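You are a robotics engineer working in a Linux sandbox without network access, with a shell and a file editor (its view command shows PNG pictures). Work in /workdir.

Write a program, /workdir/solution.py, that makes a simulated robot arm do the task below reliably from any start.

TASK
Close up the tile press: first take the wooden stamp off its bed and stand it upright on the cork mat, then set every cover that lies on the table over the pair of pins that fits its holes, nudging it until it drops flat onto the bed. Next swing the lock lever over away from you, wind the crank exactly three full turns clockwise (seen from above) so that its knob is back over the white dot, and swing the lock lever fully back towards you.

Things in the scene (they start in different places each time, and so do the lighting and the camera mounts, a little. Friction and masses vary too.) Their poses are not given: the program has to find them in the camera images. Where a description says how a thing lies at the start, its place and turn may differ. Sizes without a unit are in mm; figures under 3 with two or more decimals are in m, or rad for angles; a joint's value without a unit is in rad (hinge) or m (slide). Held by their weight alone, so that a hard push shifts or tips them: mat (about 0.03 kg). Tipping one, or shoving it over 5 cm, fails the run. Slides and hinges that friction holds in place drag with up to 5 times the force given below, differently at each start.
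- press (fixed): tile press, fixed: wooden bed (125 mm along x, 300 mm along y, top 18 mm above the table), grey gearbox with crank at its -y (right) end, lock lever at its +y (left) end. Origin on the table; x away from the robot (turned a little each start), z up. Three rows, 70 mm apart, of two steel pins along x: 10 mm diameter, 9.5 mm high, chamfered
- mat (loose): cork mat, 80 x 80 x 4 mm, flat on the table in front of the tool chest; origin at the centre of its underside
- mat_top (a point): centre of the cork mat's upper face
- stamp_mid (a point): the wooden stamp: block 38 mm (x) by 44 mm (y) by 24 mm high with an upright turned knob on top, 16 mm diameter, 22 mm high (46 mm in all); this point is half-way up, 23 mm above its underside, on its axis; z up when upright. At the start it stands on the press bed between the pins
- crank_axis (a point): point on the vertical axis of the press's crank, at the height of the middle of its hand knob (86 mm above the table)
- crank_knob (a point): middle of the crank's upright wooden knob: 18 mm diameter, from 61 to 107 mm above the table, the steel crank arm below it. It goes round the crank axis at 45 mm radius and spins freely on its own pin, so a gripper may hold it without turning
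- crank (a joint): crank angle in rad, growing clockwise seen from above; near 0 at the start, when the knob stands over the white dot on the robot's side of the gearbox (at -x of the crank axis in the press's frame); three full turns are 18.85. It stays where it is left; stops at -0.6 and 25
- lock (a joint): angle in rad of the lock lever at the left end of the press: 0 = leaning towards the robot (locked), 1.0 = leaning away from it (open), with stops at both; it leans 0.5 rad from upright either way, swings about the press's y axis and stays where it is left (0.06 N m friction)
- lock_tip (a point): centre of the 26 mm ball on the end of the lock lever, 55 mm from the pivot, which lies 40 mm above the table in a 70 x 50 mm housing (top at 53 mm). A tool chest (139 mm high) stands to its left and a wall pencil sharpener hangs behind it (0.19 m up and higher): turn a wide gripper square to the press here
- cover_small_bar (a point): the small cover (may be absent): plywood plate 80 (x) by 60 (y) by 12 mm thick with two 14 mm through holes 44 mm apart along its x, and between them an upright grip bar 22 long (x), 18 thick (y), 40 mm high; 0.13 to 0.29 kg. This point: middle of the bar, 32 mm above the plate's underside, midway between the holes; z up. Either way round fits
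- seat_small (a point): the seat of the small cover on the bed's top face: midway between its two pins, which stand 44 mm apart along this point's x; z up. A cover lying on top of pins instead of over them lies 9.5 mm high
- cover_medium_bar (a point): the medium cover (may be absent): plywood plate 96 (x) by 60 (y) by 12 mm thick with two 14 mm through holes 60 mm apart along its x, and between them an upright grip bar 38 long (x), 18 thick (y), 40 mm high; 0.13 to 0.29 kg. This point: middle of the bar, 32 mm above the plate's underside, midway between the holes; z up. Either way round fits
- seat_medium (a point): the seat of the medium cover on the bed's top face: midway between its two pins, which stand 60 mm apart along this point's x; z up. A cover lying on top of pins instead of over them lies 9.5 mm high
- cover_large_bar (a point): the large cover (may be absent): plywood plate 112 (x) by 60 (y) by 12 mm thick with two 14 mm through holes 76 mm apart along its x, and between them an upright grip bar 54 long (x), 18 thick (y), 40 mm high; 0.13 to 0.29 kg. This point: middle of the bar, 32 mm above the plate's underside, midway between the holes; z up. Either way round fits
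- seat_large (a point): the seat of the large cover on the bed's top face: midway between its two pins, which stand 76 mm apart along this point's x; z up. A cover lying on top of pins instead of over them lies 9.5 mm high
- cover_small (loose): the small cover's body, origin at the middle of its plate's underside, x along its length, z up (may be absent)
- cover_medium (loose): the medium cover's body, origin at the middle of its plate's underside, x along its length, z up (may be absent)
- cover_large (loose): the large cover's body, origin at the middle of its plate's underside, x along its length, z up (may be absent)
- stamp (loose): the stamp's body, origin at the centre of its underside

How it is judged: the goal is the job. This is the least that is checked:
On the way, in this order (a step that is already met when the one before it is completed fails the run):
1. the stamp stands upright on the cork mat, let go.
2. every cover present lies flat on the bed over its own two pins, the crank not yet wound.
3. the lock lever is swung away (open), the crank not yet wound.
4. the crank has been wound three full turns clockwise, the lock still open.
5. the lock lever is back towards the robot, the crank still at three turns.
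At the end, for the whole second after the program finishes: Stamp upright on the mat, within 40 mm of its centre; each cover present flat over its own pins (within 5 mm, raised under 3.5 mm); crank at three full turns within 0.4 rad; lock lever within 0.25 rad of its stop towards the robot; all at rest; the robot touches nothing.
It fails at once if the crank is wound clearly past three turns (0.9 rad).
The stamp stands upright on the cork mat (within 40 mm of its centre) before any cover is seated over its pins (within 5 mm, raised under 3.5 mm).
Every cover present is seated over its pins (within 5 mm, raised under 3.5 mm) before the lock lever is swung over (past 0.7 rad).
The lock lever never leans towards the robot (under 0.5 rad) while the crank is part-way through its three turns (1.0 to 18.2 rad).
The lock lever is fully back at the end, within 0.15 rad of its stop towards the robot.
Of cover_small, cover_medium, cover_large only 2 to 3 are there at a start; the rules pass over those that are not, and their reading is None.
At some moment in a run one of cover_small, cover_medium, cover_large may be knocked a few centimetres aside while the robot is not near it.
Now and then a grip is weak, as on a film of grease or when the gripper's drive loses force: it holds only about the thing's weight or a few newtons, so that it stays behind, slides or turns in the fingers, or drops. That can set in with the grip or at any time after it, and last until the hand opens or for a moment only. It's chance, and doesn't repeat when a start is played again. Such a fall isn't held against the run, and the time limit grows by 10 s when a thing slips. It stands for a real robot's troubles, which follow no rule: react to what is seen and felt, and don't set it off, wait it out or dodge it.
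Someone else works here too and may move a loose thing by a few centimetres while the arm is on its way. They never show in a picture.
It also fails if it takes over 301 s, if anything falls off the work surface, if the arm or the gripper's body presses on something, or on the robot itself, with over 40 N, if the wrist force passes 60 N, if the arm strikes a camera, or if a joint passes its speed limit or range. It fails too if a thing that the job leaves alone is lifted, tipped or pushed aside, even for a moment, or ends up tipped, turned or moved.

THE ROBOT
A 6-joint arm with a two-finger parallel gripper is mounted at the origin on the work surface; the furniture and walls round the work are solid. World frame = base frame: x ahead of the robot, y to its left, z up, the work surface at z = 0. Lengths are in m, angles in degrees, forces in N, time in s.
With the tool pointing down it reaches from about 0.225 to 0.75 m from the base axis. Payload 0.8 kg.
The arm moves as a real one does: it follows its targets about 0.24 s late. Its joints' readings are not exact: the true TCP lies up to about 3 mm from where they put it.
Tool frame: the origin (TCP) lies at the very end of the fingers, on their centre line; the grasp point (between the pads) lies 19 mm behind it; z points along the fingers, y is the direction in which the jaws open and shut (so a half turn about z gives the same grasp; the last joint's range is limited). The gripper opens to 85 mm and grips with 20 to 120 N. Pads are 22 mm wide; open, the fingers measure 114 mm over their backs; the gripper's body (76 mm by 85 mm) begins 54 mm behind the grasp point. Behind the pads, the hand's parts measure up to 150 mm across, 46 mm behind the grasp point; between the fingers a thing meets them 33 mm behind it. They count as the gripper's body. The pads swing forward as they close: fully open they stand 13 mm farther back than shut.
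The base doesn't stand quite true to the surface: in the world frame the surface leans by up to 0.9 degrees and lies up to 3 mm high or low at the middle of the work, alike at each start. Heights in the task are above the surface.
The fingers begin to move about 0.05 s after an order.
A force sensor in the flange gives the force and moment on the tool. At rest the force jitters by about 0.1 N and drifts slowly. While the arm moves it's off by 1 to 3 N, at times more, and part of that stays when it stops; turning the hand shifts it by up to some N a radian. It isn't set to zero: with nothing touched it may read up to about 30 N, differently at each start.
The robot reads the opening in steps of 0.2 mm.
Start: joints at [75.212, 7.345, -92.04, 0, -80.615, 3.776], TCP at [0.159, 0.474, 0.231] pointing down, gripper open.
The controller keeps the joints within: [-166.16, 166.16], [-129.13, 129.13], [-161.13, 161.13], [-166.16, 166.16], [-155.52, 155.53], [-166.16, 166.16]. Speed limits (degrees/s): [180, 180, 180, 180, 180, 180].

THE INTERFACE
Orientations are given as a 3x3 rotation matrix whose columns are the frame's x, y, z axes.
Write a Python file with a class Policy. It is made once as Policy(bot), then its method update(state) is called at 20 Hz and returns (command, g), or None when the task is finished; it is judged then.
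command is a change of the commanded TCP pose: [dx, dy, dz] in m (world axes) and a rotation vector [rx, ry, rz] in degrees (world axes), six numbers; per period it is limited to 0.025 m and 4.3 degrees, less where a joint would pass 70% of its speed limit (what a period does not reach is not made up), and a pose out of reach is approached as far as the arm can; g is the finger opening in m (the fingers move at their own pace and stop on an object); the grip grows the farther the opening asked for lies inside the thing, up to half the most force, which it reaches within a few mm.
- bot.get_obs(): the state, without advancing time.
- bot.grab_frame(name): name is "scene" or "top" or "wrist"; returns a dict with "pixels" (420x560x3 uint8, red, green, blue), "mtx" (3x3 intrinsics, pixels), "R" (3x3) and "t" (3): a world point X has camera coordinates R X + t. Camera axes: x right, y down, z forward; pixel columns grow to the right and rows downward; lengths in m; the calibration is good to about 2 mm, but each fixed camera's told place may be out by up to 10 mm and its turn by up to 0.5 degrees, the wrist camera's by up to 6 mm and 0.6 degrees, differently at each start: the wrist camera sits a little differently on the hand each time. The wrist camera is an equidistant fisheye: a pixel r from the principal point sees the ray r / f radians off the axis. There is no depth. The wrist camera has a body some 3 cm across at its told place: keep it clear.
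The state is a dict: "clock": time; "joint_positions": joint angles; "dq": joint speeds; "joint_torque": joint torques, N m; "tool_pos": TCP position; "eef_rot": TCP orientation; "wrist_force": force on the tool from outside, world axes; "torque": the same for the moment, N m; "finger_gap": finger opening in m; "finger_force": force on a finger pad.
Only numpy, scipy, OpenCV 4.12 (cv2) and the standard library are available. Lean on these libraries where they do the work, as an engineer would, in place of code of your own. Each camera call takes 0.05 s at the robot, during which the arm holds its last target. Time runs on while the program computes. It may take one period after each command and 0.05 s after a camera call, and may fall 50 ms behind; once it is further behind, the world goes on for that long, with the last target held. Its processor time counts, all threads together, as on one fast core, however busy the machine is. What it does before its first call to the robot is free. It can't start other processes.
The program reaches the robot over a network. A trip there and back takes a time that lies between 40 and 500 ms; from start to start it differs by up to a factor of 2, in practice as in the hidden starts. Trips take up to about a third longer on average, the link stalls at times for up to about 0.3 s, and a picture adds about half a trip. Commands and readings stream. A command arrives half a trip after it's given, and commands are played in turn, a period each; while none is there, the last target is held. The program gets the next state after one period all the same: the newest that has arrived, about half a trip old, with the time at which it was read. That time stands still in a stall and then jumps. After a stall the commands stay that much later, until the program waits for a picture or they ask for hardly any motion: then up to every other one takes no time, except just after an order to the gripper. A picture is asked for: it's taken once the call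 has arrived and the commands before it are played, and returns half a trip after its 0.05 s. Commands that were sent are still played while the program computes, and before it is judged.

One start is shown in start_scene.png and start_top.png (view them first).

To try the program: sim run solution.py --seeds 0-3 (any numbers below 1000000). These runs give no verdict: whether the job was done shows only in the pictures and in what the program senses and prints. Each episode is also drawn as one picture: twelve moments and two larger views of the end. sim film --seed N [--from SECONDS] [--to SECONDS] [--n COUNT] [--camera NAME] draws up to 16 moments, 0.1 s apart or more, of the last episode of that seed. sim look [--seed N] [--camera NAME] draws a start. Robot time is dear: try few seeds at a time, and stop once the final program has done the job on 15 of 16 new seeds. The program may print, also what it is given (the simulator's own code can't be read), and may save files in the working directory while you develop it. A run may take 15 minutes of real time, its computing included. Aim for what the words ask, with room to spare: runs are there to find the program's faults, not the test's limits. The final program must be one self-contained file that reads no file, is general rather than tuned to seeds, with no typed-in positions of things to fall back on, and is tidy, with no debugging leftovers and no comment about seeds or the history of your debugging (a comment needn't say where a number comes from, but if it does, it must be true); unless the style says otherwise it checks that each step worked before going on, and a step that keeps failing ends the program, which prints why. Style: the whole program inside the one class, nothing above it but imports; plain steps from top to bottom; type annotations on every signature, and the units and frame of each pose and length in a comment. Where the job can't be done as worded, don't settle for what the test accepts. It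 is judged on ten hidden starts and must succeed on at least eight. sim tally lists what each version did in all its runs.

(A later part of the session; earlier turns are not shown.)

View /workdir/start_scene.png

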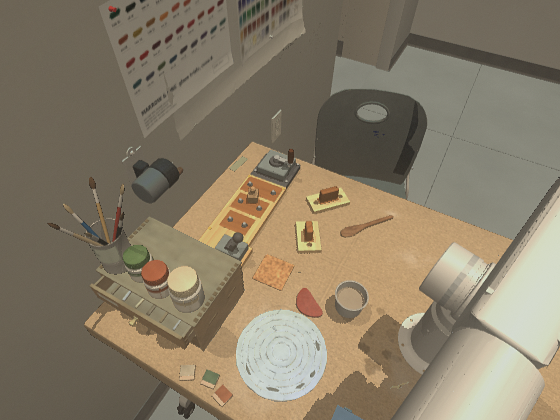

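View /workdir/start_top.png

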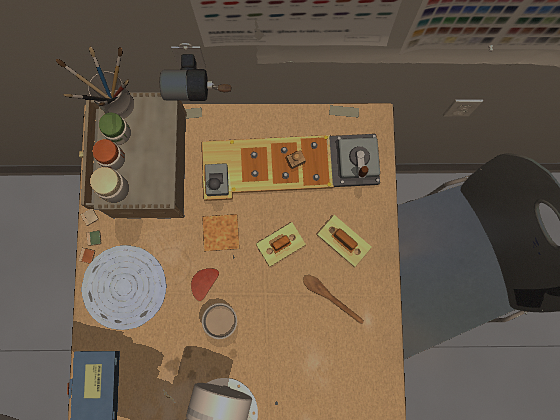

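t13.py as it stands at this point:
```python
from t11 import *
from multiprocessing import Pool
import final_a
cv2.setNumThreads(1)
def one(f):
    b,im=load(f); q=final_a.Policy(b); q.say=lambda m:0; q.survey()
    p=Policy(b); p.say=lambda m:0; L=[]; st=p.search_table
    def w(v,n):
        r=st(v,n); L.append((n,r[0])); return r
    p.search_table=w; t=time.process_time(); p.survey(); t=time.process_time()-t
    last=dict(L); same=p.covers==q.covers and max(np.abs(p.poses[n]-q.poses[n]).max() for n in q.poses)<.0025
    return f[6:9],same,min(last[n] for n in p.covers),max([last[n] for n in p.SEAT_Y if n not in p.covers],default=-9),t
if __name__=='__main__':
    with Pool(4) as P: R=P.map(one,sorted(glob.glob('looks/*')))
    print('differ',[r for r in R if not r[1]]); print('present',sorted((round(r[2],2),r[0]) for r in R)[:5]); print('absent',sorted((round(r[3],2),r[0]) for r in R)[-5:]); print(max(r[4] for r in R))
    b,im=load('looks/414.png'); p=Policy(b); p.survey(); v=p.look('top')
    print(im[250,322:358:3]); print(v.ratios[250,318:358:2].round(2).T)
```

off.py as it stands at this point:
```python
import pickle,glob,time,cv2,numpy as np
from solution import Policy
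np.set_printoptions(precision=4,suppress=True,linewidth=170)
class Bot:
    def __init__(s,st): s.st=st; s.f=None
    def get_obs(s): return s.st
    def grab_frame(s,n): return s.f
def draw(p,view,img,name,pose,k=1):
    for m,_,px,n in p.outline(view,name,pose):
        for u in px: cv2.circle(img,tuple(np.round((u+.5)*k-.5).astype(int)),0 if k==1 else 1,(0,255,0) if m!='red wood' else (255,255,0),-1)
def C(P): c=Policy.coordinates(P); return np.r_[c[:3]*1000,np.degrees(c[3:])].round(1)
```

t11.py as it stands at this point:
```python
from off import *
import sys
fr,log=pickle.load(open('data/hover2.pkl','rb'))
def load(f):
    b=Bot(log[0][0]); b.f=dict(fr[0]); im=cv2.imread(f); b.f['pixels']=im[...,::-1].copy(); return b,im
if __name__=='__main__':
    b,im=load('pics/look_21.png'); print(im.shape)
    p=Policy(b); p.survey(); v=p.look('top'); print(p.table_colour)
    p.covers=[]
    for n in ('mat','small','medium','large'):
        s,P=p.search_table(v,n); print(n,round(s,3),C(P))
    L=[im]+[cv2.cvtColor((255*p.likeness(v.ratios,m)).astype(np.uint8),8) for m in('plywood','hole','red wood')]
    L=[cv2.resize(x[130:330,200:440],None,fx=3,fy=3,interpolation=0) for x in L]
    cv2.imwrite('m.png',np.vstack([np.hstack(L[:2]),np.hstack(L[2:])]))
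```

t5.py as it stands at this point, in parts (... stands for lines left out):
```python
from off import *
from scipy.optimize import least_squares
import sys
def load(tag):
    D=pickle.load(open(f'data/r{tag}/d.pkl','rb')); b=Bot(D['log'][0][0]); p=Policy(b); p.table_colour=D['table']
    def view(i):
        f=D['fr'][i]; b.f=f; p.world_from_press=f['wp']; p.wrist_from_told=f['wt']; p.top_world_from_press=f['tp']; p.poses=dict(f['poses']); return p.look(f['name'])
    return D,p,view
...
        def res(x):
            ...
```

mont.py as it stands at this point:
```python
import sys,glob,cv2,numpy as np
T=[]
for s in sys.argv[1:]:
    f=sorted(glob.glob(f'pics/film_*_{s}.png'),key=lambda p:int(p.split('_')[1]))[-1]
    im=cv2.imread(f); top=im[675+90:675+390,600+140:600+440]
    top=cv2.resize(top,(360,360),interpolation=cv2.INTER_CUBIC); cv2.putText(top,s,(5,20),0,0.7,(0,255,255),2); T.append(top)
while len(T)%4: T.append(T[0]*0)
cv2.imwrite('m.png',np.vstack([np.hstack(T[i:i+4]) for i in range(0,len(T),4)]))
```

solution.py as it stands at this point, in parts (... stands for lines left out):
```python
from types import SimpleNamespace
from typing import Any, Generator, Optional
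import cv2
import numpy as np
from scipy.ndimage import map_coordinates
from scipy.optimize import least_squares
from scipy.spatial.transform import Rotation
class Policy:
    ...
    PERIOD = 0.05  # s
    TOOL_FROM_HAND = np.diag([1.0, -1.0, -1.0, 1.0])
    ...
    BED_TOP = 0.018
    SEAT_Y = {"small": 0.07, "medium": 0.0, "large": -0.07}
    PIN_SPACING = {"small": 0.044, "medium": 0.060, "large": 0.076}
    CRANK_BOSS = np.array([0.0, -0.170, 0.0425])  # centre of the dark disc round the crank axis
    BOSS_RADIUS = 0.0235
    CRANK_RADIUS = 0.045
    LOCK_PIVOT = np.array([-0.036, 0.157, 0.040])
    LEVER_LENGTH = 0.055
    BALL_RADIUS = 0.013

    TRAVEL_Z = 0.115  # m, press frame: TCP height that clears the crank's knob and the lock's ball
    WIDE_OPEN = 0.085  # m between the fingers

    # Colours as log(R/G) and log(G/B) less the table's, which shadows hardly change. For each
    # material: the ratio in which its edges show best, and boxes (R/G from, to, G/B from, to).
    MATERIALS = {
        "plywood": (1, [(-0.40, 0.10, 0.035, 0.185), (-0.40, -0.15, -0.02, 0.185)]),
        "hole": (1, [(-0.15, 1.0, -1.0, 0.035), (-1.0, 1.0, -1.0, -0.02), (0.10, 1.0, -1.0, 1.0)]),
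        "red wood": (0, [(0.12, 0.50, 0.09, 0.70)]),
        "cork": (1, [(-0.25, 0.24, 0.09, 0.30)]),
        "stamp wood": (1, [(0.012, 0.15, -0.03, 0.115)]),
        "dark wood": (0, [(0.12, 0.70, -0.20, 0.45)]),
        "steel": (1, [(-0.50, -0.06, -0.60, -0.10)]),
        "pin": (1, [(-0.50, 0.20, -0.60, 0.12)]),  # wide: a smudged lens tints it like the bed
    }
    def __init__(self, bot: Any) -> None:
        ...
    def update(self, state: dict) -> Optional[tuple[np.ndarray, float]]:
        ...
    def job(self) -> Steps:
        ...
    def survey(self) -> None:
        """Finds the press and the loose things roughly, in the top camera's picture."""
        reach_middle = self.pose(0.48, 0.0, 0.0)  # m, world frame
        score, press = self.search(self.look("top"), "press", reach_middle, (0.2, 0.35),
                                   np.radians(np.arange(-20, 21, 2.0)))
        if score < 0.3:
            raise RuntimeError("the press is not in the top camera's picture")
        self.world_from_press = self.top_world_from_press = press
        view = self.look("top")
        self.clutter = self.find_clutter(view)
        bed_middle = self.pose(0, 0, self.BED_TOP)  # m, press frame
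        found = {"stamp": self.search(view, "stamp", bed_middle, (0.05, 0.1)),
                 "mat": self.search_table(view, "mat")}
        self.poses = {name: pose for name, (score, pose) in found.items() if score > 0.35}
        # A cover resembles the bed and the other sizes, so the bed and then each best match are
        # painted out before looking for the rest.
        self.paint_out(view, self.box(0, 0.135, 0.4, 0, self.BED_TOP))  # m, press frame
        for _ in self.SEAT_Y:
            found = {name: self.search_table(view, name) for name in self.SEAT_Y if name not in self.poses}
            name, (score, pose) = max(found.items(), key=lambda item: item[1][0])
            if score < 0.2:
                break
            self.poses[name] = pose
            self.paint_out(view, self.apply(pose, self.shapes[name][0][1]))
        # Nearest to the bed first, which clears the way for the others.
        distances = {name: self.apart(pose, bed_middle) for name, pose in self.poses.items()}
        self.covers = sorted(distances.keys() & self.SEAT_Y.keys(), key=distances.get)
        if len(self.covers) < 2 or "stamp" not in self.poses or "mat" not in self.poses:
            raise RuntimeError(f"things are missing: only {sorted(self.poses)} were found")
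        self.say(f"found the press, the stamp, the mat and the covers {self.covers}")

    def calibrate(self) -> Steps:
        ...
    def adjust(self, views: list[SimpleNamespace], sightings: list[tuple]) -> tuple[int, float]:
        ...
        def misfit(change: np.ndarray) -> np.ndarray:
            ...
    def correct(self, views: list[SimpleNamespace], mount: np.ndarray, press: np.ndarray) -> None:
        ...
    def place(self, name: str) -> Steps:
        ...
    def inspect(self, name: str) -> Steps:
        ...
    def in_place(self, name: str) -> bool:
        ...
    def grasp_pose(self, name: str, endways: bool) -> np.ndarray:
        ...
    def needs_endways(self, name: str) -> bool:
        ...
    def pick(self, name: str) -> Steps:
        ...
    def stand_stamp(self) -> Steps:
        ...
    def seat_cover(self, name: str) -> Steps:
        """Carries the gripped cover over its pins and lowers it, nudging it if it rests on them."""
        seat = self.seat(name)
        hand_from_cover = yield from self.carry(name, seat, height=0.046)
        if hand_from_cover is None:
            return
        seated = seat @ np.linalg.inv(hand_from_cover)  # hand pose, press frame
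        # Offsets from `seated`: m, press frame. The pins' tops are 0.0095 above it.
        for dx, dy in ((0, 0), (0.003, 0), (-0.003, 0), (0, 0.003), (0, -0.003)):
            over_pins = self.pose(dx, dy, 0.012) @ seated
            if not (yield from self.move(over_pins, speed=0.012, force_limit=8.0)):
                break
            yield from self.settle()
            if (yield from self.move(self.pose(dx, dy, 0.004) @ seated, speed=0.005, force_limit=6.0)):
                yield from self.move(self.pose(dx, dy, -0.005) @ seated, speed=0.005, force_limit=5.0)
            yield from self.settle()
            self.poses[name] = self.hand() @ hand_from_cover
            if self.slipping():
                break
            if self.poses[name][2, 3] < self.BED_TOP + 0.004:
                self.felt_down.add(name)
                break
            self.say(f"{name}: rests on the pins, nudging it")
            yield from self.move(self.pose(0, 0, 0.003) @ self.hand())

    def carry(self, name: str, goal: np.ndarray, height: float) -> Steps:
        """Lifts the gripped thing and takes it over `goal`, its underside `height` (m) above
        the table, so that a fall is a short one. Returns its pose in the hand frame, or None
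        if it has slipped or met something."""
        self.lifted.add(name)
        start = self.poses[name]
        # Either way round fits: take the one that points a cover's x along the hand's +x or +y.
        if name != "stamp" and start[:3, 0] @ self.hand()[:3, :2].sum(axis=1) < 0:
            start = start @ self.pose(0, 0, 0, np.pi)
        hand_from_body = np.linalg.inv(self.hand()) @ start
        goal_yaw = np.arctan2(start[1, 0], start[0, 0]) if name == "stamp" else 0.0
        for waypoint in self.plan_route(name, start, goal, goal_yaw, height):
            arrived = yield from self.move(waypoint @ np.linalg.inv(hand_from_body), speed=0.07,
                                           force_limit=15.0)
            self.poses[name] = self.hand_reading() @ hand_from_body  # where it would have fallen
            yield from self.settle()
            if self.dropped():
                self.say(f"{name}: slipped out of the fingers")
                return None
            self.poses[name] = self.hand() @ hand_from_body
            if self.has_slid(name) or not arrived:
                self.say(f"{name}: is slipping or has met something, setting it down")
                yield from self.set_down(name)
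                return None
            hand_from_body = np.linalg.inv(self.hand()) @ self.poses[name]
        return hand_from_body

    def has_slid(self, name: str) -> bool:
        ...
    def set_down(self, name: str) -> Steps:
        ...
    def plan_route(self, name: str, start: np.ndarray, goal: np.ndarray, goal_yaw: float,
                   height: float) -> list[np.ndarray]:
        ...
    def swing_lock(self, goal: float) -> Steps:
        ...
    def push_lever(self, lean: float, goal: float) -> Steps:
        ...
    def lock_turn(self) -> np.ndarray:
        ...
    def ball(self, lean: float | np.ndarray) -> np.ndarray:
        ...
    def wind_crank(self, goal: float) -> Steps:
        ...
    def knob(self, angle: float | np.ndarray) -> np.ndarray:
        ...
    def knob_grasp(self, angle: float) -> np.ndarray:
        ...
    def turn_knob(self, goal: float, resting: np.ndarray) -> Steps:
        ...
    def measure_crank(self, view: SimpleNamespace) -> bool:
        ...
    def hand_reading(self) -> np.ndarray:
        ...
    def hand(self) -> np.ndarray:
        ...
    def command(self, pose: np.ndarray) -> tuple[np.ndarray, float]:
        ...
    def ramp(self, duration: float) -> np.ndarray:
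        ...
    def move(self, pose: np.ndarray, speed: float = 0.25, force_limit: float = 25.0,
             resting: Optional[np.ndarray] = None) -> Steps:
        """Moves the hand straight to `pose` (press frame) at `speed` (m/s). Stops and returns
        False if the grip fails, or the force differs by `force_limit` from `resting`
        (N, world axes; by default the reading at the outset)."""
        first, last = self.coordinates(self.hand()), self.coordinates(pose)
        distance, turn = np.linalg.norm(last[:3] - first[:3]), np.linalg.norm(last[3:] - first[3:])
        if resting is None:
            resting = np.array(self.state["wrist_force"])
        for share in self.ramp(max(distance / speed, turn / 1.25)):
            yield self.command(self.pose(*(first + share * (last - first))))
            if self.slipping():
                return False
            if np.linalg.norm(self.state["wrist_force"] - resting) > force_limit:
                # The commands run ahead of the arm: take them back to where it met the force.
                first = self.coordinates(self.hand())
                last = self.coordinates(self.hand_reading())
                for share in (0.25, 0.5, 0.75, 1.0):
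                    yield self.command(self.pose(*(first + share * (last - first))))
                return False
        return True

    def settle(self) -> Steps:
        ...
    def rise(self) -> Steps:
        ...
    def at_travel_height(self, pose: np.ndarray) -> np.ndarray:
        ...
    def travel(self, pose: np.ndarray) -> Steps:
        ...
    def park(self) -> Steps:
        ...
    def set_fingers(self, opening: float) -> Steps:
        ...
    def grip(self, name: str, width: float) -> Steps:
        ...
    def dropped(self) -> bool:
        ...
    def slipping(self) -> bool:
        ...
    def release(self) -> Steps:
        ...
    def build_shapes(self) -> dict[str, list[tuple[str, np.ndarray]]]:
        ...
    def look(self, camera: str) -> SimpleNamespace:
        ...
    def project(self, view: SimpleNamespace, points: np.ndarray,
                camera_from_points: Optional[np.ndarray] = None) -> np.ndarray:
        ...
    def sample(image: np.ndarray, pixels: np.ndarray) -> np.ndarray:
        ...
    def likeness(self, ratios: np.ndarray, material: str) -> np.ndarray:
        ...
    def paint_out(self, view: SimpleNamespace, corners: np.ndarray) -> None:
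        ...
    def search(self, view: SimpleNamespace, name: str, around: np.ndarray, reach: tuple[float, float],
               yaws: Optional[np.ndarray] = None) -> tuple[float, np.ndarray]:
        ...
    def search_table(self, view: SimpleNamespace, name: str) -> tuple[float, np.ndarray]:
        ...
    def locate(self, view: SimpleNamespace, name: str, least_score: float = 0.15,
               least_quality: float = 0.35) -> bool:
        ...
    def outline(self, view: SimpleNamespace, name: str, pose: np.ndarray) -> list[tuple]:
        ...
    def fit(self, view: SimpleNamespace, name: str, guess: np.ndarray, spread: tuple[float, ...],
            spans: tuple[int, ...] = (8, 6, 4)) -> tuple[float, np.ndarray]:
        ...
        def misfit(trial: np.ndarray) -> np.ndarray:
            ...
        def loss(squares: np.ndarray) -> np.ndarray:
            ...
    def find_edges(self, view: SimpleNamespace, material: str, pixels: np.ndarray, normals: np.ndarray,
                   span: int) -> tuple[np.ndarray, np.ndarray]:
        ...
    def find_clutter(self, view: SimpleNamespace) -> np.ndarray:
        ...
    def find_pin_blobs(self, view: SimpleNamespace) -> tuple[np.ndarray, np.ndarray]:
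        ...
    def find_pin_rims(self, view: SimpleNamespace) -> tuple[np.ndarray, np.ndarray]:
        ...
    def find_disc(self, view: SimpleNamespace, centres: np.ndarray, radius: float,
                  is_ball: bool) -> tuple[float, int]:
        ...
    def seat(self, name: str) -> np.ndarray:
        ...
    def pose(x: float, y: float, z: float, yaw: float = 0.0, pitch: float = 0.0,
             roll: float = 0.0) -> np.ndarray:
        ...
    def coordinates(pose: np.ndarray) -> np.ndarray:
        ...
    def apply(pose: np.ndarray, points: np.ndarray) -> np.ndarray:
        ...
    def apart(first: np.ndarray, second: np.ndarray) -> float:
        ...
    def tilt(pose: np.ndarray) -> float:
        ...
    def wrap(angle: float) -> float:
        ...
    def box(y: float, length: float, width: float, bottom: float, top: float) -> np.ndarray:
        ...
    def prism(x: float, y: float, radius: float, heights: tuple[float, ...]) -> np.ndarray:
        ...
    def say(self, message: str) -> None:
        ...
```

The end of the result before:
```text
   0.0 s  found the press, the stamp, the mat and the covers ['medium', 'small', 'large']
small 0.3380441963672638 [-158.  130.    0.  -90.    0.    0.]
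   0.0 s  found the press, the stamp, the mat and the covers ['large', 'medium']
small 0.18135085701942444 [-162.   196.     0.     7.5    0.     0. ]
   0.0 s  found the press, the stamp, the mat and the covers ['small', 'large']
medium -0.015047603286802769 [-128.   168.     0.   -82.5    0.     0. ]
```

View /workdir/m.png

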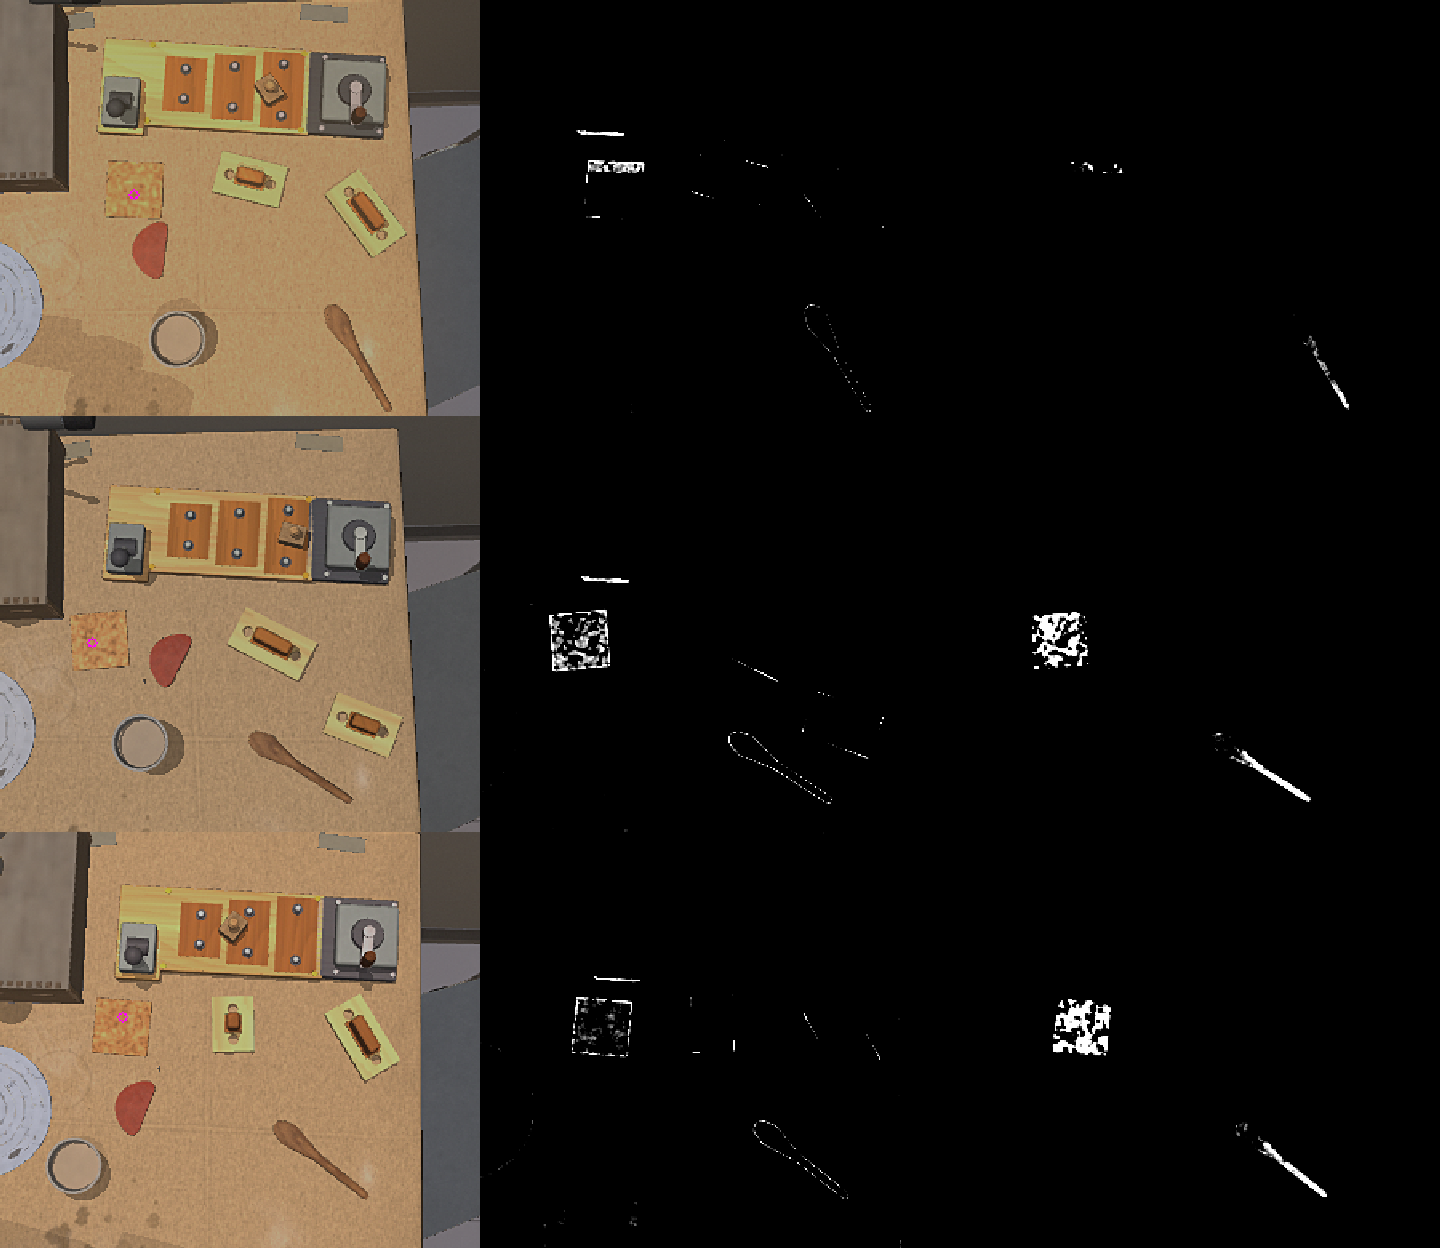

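```bash
cd /workdir && python3 - <<'E'
s=open('solution.py').read()
a=s.index('        found = {"stamp": self.search(')
b=s.index('        # Nearest to the bed first')
s=s[:a]+'''        score, pose = self.search(view, "stamp", bed_middle, (0.05, 0.1))
        if score > 0.35:
            self.poses["stamp"] = pose
        # A cover resembles the bed, the mat and the other sizes, so the bed and then each best
        # match are painted out before looking for the rest.
        self.paint_out(view, self.box(0, 0.135, 0.4, 0, self.BED_TOP))  # m, press frame
        wanted = ["mat", *self.SEAT_Y]
        while wanted:
            found = {name: self.search_table(view, name) for name in wanted}
            name, (score, pose) = max(found.items(), key=lambda item: item[1][0])
            if score < 0.2:
                break
            self.poses[name] = pose
            self.paint_out(view, self.apply(pose, self.shapes[name][0][1]))
            wanted.remove(name)
'''+s[b:]
s=s.replace('(-0.40, -0.15, -0.02, 0.185)]),','(-0.40, -0.15, -0.09, 0.185)]),  # lit, in glare')
s=s.replace('(-1.0, 1.0, -1.0, -0.02), (0.10','(-1.0, 1.0, -1.0, -0.09), (0.10')
open('solution.py','w').write(s)
E
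python3 t13.py | head -4
cat > t15.py <<'E'
from off import *
import final_a
from multiprocessing import Pool
cv2.setNumThreads(1)
def one(tag):
    D=pickle.load(open(f'data/r{tag}/d.pkl','rb')); out=[]
    seen=set()
    for i,n,P in D['fits']:
        f=D['fr'][i]
        if n not in Policy.SEAT_Y or (i,n) in seen or f['name']!='wrist' or n not in f['poses']: continue
        seen.add((i,n)); r=[]
        for K in (final_a.Policy,Policy):
            b=Bot(D['log'][0][0]); b.f=f; p=K(b); p.world_from_press=f['wp']; p.wrist_from_told=f['wt']; p.table_colour=D['table']
            r.append(p.fit(p.look('wrist'),n,P,(0.02,0.02,0.0008,0.2,0.002,0.002)))
        if r[0][0]>.4: out.append((r[1][0]-r[0][0],1000*Policy.apart(r[0][1],r[1][1]),tag,i))
    return out
with Pool(4) as P: R=np.array(sum(P.map(one,range(8,22)),[]))
print(len(R),np.percentile(R[:,:2],[0,1,50,99,100],axis=0)); print(R[np.argsort(-R[:,1])[:4]])
E
python3 t15.py
```

```text
differ [('414', False, 0.7564881443977356, -9, 2.4011061499999995), ('569', np.False_, 0.7524887919425964, -9, 1.9122113840000026)]
present [(0.69, '514'), (0.7, '553'), (0.73, '561'), (0.73, '563'), (0.75, '403')]
absent [(-0.12, '561'), (-0.11, '553'), (-0.1, '570'), (-0.09, '514'), (0.03, '527')]
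3.042006489000002
252 [[0.    0.   ]
 [0.    0.   ]
 [0.    0.   ]
 [0.    0.   ]
 [0.    0.004]]
[[ 0.      0.004  11.     30.    ]
 [ 0.      0.0005  9.     52.    ]
 [ 0.      0.     11.     29.    ]
 [ 0.      0.      8.      8.    ]]
```

```bash
cd /workdir && python3 - <<'E'
s=open('solution.py').read()
s=s.replace('''            if score < 0.2:
                break
            self.poses[name] = pose
            self.paint_out''','''            if score < 0.35:
                break
            self.poses[name] = pose
            self.paint_out''')
s=s.replace('''            if self.slipping():
                break
            if self.poses[name][2, 3] <''','''            if self.slipping():
                self.say(f"{name}: the grip has weakened over the pins")
                break
            if self.poses[name][2, 3] <''')
s=s.replace('''                self.say(f"{name}: is slipping or has met something, setting it down")
''','''                force = self.state["finger_force"]
                self.say(f"{name}: is slipping or has met something (grip {force:.0f} N), setting it down")
''')
s=s.replace('''  # lit, in glare''','''  # plain, in glare''')
open('solution.py','w').write(s)
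E
awk 'length>110' solution.py; diff final_a.py solution.py; python3 t13.py | head -3
python3 - <<'E'
import sys; sys.path.insert(0,'/workdir')
from t11 import *
import final_a
for K in (final_a.Policy,Policy):
    b,im=load('looks/569.png'); p=K(b); p.survey(); print({n:C(P)[[0,1,3]].tolist() for n,P in sorted(p.poses.items())})
E
sim run solution.py --seeds 414
```

```text
47,48c47,48
<         "plywood": (1, [(-0.40, 0.10, 0.035, 0.185), (-0.40, -0.15, -0.02, 0.185)]),
<         "hole": (1, [(-0.15, 1.0, -1.0, 0.035), (-1.0, 1.0, -1.0, -0.02), (0.10, 1.0, -1.0, 1.0)]),
---
>         "plywood": (1, [(-0.40, 0.10, 0.035, 0.185), (-0.40, -0.15, -0.09, 0.185)]),  # plain, in glare
>         "hole": (1, [(-0.15, 1.0, -1.0, 0.035), (-1.0, 1.0, -1.0, -0.09), (0.10, 1.0, -1.0, 1.0)]),
113c113
<         found = {name: self.search_table(view, name) for name in ("mat", *self.SEAT_Y)}
---
>         self.clutter = self.find_clutter(view)
115,120c115,129
<         found["stamp"] = self.search(view, "stamp", bed_middle, (0.05, 0.1))
<         # A cover also resembles the other sizes, so the best match claims each place first.
<         for score, name in sorted(((found[name][0], name) for name in found), reverse=True):
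<             pose = found[name][1]
<             if score > 0.35 and all(self.apart(pose, other) > 0.04 for other in self.poses.values()):
<                 self.poses[name] = pose
---
>         score, pose = self.search(view, "stamp", bed_middle, (0.05, 0.1))
>         if score > 0.35:
>             self.poses["stamp"] = pose
>         # A cover resembles the bed, the mat and the other sizes, so the bed and then each best
>         # match are painted out before looking for the rest.
>         self.paint_out(view, self.box(0, 0.135, 0.4, 0, self.BED_TOP))  # m, press frame
>         wanted = ["mat", *self.SEAT_Y]
>         while wanted:
>             found = {name: self.search_table(view, name) for name in wanted}
>             name, (score, pose) = max(found.items(), key=lambda item: item[1][0])
>             if score < 0.35:
>                 break
>             self.poses[name] = pose
>             self.paint_out(view, self.apply(pose, self.shapes[name][0][1]))
>             wanted.remove(name)
126d134
<         self.clutter = self.find_clutter(view)
310a319
>                 self.say(f"{name}: the grip has weakened over the pins")
339c348,349
<                 self.say(f"{name}: is slipping or has met something, setting it down")
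---
>                 force = self.state["finger_force"]
>                 self.say(f"{name}: is slipping or has met something (grip {force:.0f} N), setting it down")
739a750,754
> 
>     def paint_out(self, view: SimpleNamespace, corners: np.ndarray) -> None:
>         """Paints the table's colour over a convex shape with these corners (m, press frame)."""
>         hull = cv2.convexHull(np.round(self.project(view, corners)).astype(np.int32))
>         cv2.fillConvexPoly(view.ratios, hull, (0.0, 0.0))
differ [('414', False, 0.7564881443977356, -9, 2.376111444000001), ('569', np.False_, 0.7524887919425964, -9, 1.8306206959999969)]
present [(0.69, '514'), (0.7, '553'), (0.73, '561'), (0.73, '563'), (0.75, '403')]
absent [(-0.12, '561'), (-0.11, '553'), (-0.1, '570'), (-0.09, '514'), (0.03, '527')]
   0.0 s  found the press, the stamp, the mat and the covers ['large', 'medium', 'small']
{'large': [-184.0, 56.0, -7.5], 'mat': [-150.0, 166.0, -90.0], 'medium': [-190.0, -42.0, -7.5], 'small': [-138.0, -156.0, 45.0], 'stamp': [0.0, -36.0, -52.5]}
   0.0 s  found the press, the stamp, the mat and the covers ['large', 'medium', 'small']
{'large': [-184.0, 56.0, -7.5], 'mat': [-152.0, 170.0, -90.0], 'medium': [-190.0, -42.0, -7.5], 'small': [-138.0, -156.0, 45.0], 'stamp': [0.0, -36.0, -52.5]}
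seed 414: ran (191.67 s, 5.47 s of it while the program computed)
  peaks (forces smoothed over 0.04 s; joint_speed as a share of its limit): {'wrist_N': 21.65, 'joint_speed': 0.48}; upsets: ['cover_small knocked at 32.9 s']
  printed:
       0.0 s  found the press, the stamp, the mat and the covers ['large', 'small', 'medium']
      17.3 s  calibrated on 36 pin sightings, 0.12 px off
      39.6 s  stamp: in place
      66.0 s  large: in place
      91.8 s  small: in place
     117.7 s  medium: in place
     119.2 s  small: in place
     121.2 s  large: in place
     124.5 s  stamp: in place
     126.7 s  the lock lever leans -0.49 rad
     138.9 s  the lock lever leans +0.51 rad
     141.2 s  the crank stands at -0.02 rad
     174.2 s  the crank stands at 18.88 rad
     176.6 s  the lock lever leans +0.51 rad
     190.1 s  the lock lever leans -0.50 rad
     190.1 s  the press is closed up
seed 414 drawn, picture: /workdir/pics/film_51_414.png
1 run
```

```bash
cd /workdir && md5sum solution.py && for b in 600-603 604-607; do sim run solution.py --seeds $b > log$b.txt 2>&1; cat log$b.txt | grep -v "in place\|drawn"; done; python3 mont.py 414 $(seq 600 607)
```

View /workdir/m.png

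```text
296bf15b74b15cf35fed32fb2cef8827  solution.py
seed 600: ran (161.89 s, 4.31 s of it while the program computed)
  peaks (forces smoothed over 0.04 s; joint_speed as a share of its limit): {'wrist_N': 22.91, 'joint_speed': 0.49}; upsets: ['cover_medium knocked at 12.3 s']
  printed:
       0.0 s  found the press, the stamp, the mat and the covers ['small', 'medium']
      16.9 s  calibrated on 36 pin sightings, 0.14 px off
      97.4 s  the lock lever leans -0.47 rad
     109.6 s  the lock lever leans +0.51 rad
     111.9 s  the crank stands at 0.07 rad
     144.4 s  the crank stands at 18.87 rad
     146.8 s  the lock lever leans +0.51 rad
     160.3 s  the lock lever leans -0.49 rad
     160.3 s  the press is closed up
seed 601: ran (161.64 s, 4.33 s of it while the program computed)
  peaks (forces smoothed over 0.04 s; joint_speed as a share of its limit): {'wrist_N': 22.93, 'joint_speed': 0.49}; upsets: ['cover_medium knocked at 35.2 s']
  printed:
       0.0 s  found the press, the stamp, the mat and the covers ['large', 'medium']
      17.1 s  calibrated on 36 pin sightings, 0.12 px off
      96.5 s  the lock lever leans -0.40 rad
     108.8 s  the lock lever leans +0.51 rad
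     111.2 s  the crank stands at -0.00 rad
     144.0 s  the crank stands at 18.82 rad
     146.5 s  the lock lever leans +0.51 rad
     160.1 s  the lock lever leans -0.49 rad
     160.1 s  the press is closed up
seed 602: ran (195.38 s, 5.54 s of it while the program computed)
  peaks (forces smoothed over 0.04 s; joint_speed as a share of its limit): {'wrist_N': 24.31, 'joint_speed': 0.48}
  printed:
       0.0 s  found the press, the stamp, the mat and the covers ['small', 'large', 'medium']
      17.8 s  calibrated on 36 pin sightings, 0.12 px off
     128.4 s  the lock lever leans -0.48 rad
     141.2 s  the lock lever leans +0.51 rad
     143.8 s  the crank stands at 0.08 rad
     176.8 s  the crank stands at 18.82 rad
     179.4 s  the lock lever leans +0.51 rad
     193.7 s  the lock lever leans -0.50 rad
     193.7 s  the press is closed up
seed 603: ran (159.46 s, 4.47 s of it while the program computed)
  peaks (forces smoothed over 0.04 s; joint_speed as a share of its limit): {'wrist_N': 25.42, 'joint_speed': 0.48}
  printed:
       0.0 s  found the press, the stamp, the mat and the covers ['medium', 'large']
      16.9 s  calibrated on 36 pin sightings, 0.15 px off
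      94.4 s  the lock lever leans -0.47 rad
     106.8 s  the lock lever leans +0.52 rad
     109.1 s  the crank stands at 0.05 rad
     141.8 s  the crank stands at 18.86 rad
     144.2 s  the lock lever leans +0.52 rad
     157.9 s  the lock lever leans -0.50 rad
     157.9 s  the press is closed up
4 run
seed 604: ran (196.62 s, 5.21 s of it while the program computed)
  peaks (forces smoothed over 0.04 s; joint_speed as a share of its limit): {'wrist_N': 23.47, 'joint_speed': 0.46}; upsets: ['mat was moved 19 mm at 29.6 s', 'cover_small knocked at 70.9 s']
  printed:
       0.0 s  found the press, the stamp, the mat and the covers ['small', 'medium', 'large']
      18.3 s  calibrated on 36 pin sightings, 0.10 px off
     130.0 s  the lock lever leans -0.40 rad
     142.5 s  the lock lever leans +0.51 rad
     145.1 s  the crank stands at 0.09 rad
     178.1 s  the crank stands at 18.84 rad
     180.8 s  the lock lever leans +0.51 rad
     194.8 s  the lock lever leans -0.50 rad
     194.8 s  the press is closed up
seed 605: ran (192.26 s, 5.08 s of it while the program computed)
  peaks (forces smoothed over 0.04 s; joint_speed as a share of its limit): {'wrist_N': 24.24, 'joint_speed': 0.49}
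  printed:
       0.0 s  found the press, the stamp, the mat and the covers ['large', 'medium']
      18.5 s  calibrated on 36 pin sightings, 0.12 px off
      26.4 s  stamp: is slipping or has met something (grip 5 N), setting it down
      37.3 s  stamp: is slipping or has met something (grip 12 N), setting it down
     124.6 s  the lock lever leans -0.46 rad
     137.6 s  the lock lever leans +0.51 rad
     140.2 s  the crank stands at 0.01 rad
     173.4 s  the crank stands at 18.82 rad
     176.2 s  the lock lever leans +0.51 rad
     190.5 s  the lock lever leans -0.50 rad
     190.5 s  the press is closed up
seed 606: ran (164.29 s, 4.71 s of it while the program computed)
  peaks (forces smoothed over 0.04 s; joint_speed as a share of its limit): {'wrist_N': 25.72, 'joint_speed': 0.47}; upsets: ['mat was moved 31 mm at 4.2 s', 'cover_small knocked at 68.9 s']
  printed:
       0.0 s  found the press, the stamp, the mat and the covers ['small', 'large']
      17.4 s  calibrated on 36 pin sightings, 0.11 px off
      98.5 s  the lock lever leans -0.46 rad
     111.3 s  the lock lever leans +0.53 rad
     113.7 s  the crank stands at -0.07 rad
     146.5 s  the crank stands at 18.88 rad
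     149.0 s  the lock lever leans +0.53 rad
     162.7 s  the lock lever leans -0.49 rad
     162.7 s  the press is closed up
seed 607: ran (198.12 s, 5.42 s of it while the program computed)
  peaks (forces smoothed over 0.04 s; joint_speed as a share of its limit): {'wrist_N': 25.14, 'joint_speed': 0.45}; upsets: ['mat was moved 21 mm at 4.6 s']
  printed:
       0.0 s  found the press, the stamp, the mat and the covers ['small', 'medium', 'large']
      18.5 s  calibrated on 36 pin sightings, 0.12 px off
     130.9 s  the lock lever leans -0.39 rad
     143.8 s  the lock lever leans +0.52 rad
     146.3 s  the crank stands at 0.03 rad
     179.4 s  the crank stands at 18.86 rad
     182.2 s  the lock lever leans +0.51 rad
     196.3 s  the lock lever leans -0.50 rad
     196.3 s  the press is closed up
4 run
```

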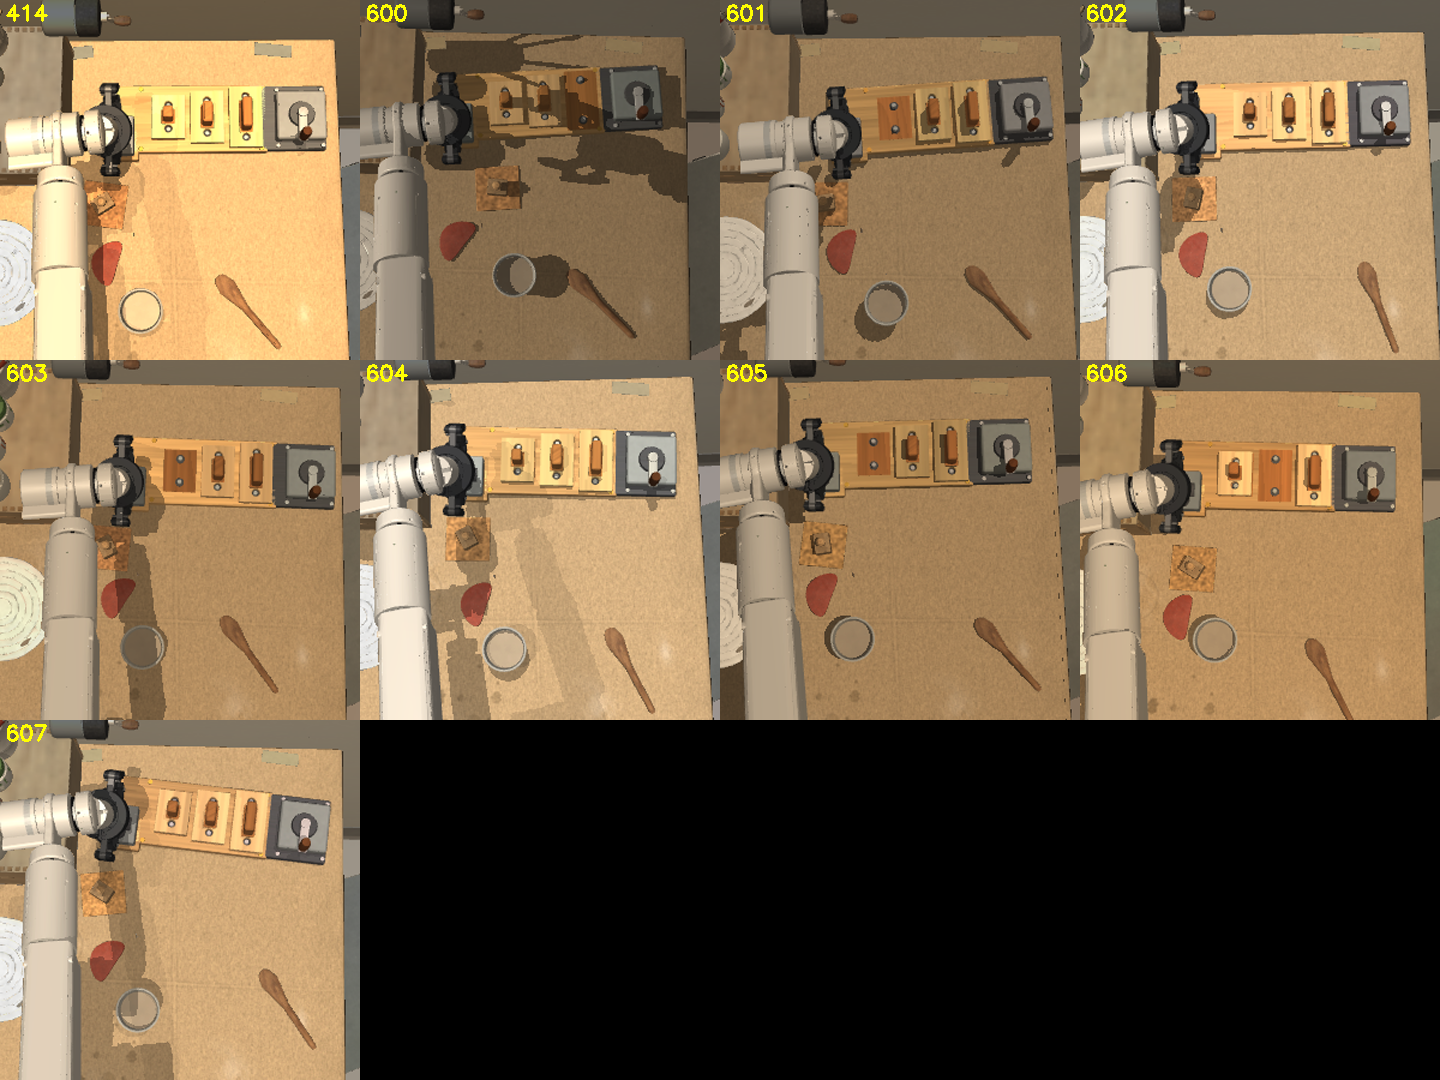

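```bash
cd /workdir && for b in 608-611 612-615; do sim run solution.py --seeds $b > log$b.txt 2>&1; cat log$b.txt | grep -v "in place\|drawn"; done; python3 mont.py $(seq 608 615); python3 - <<'E'
import glob,cv2,numpy as np
T=[]
for s in range(600,616):
    im=cv2.imread(glob.glob(f'pics/film_*_{s}.png')[0])[675:675+340,170:530].copy(); cv2.putText(im,str(s),(290,25),0,0.8,(0,255,255),2); T.append(im)
cv2.imwrite('w.png',np.vstack([np.hstack(T[i:i+4]) for i in range(0,16,4)]))
E
```

View /workdir/m.png

View /workdir/w.png

```text
seed 608: ran (211.02 s, 8.09 s of it while the program computed)
  peaks (forces smoothed over 0.04 s; joint_speed as a share of its limit): {'wrist_N': 23.52, 'joint_speed': 0.46}; upsets: ['mat was moved 16 mm at 4.7 s']
  printed:
       0.0 s  found the press, the stamp, the mat and the covers ['small', 'medium', 'large']
      17.2 s  calibrated on 36 pin sightings, 0.12 px off
      77.0 s  medium: is slipping or has met something (grip 63 N), setting it down
      89.0 s  medium: the grip is weak (14 N), taking a new one
      91.5 s  medium: slipped out of the fingers
     146.4 s  the lock lever leans -0.44 rad
     158.5 s  the lock lever leans +0.51 rad
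     160.9 s  the crank stands at 0.01 rad
     193.6 s  the crank stands at 18.90 rad
     196.0 s  the lock lever leans +0.51 rad
     209.4 s  the lock lever leans -0.50 rad
     209.4 s  the press is closed up
seed 609: ran (184.42 s, 5.14 s of it while the program computed)
  peaks (forces smoothed over 0.04 s; joint_speed as a share of its limit): {'wrist_N': 21.49, 'joint_speed': 0.53}; upsets: ['mat was moved 28 mm at 3.8 s', 'cover_small knocked at 24.3 s']
  printed:
       0.0 s  found the press, the stamp, the mat and the covers ['large', 'small', 'medium']
      16.6 s  calibrated on 36 pin sightings, 0.14 px off
     119.7 s  the lock lever leans -0.49 rad
     131.9 s  the lock lever leans +0.51 rad
     134.3 s  the crank stands at -0.01 rad
     166.9 s  the crank stands at 18.87 rad
     169.3 s  the lock lever leans +0.51 rad
     182.8 s  the lock lever leans -0.50 rad
     182.8 s  the press is closed up
seed 610: ran (165.96 s, 3.62 s of it while the program computed)
  peaks (forces smoothed over 0.04 s; joint_speed as a share of its limit): {'wrist_N': 23.81, 'joint_speed': 0.44}
  printed:
       0.0 s  found the press, the stamp, the mat and the covers ['small', 'medium']
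      17.0 s  calibrated on 36 pin sightings, 0.12 px off
      99.5 s  the lock lever leans -0.45 rad
     112.1 s  the lock lever leans +0.51 rad
     114.5 s  the crank stands at -0.09 rad
     147.8 s  the crank stands at 18.84 rad
     150.4 s  the lock lever leans +0.51 rad
     164.3 s  the lock lever leans -0.50 rad
     164.3 s  the press is closed up
seed 611: ran (186.67 s, 5.73 s of it while the program computed)
  peaks (forces smoothed over 0.04 s; joint_speed as a share of its limit): {'wrist_N': 21.81, 'joint_speed': 0.43}; upsets: ['cover_large knocked at 29.7 s']
  printed:
       0.0 s  found the press, the stamp, the mat and the covers ['small', 'medium', 'large']
      16.9 s  calibrated on 36 pin sightings, 0.12 px off
      23.8 s  stamp: the grip is weak (23 N), taking a new one
     121.8 s  the lock lever leans -0.44 rad
     134.1 s  the lock lever leans +0.52 rad
     136.4 s  the crank stands at -0.08 rad
     169.3 s  the crank stands at 18.83 rad
     171.7 s  the lock lever leans +0.51 rad
     185.1 s  the lock lever leans -0.49 rad
     185.1 s  the press is closed up
4 run
seed 612: ran (159.66 s, 3.72 s of it while the program computed)
  peaks (forces smoothed over 0.04 s; joint_speed as a share of its limit): {'wrist_N': 22.97, 'joint_speed': 0.51}; upsets: ['cover_large knocked at 7.7 s']
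  printed:
       0.0 s  found the press, the stamp, the mat and the covers ['small', 'large']
      16.3 s  calibrated on 36 pin sightings, 0.12 px off
      94.6 s  the lock lever leans -0.46 rad
     106.9 s  the lock lever leans +0.52 rad
     109.2 s  the crank stands at 0.07 rad
     141.9 s  the crank stands at 18.85 rad
     144.4 s  the lock lever leans +0.52 rad
     158.0 s  the lock lever leans -0.50 rad
     158.0 s  the press is closed up
seed 613: ran (187.44 s, 5.8 s of it while the program computed)
  peaks (forces smoothed over 0.04 s; joint_speed as a share of its limit): {'wrist_N': 21.96, 'joint_speed': 0.48}
  printed:
       0.0 s  found the press, the stamp, the mat and the covers ['large', 'medium', 'small']
      17.5 s  calibrated on 36 pin sightings, 0.12 px off
     122.6 s  the lock lever leans -0.39 rad
     134.7 s  the lock lever leans +0.52 rad
     137.0 s  the crank stands at 0.07 rad
     169.7 s  the crank stands at 18.85 rad
     172.2 s  the lock lever leans +0.52 rad
     185.8 s  the lock lever leans -0.49 rad
     185.8 s  the press is closed up
seed 614: ran (206.28 s, 4.94 s of it while the program computed)
  peaks (forces smoothed over 0.04 s; joint_speed as a share of its limit): {'wrist_N': 24.48, 'joint_speed': 0.47}; upsets: ['cover_medium knocked at 40.9 s']
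  printed:
       0.0 s  found the press, the stamp, the mat and the covers ['medium', 'large', 'small']
      17.9 s  calibrated on 36 pin sightings, 0.12 px off
     138.9 s  the lock lever leans -0.42 rad
     151.7 s  the lock lever leans +0.51 rad
     154.3 s  the crank stands at 0.04 rad
     187.7 s  the crank stands at 18.84 rad
     190.3 s  the lock lever leans +0.51 rad
     204.5 s  the lock lever leans -0.49 rad
     204.5 s  the press is closed up
seed 615: ran (199.72 s, 5.56 s of it while the program computed)
  peaks (forces smoothed over 0.04 s; joint_speed as a share of its limit): {'wrist_N': 24.3, 'joint_speed': 0.49}; upsets: ['mat was moved 25 mm at 4.1 s', 'cover_medium knocked at 69.5 s']
  printed:
       0.0 s  found the press, the stamp, the mat and the covers ['large', 'medium', 'small']
      17.8 s  calibrated on 36 pin sightings, 0.12 px off
      52.7 s  large: the grip is weak (5 N), taking a new one
     133.0 s  the lock lever leans -0.47 rad
     145.8 s  the lock lever leans +0.52 rad
     148.3 s  the crank stands at 0.05 rad
     181.3 s  the crank stands at 18.87 rad
     183.9 s  the lock lever leans +0.52 rad
     198.0 s  the lock lever leans -0.50 rad
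     198.0 s  the press is closed up
4 run
```

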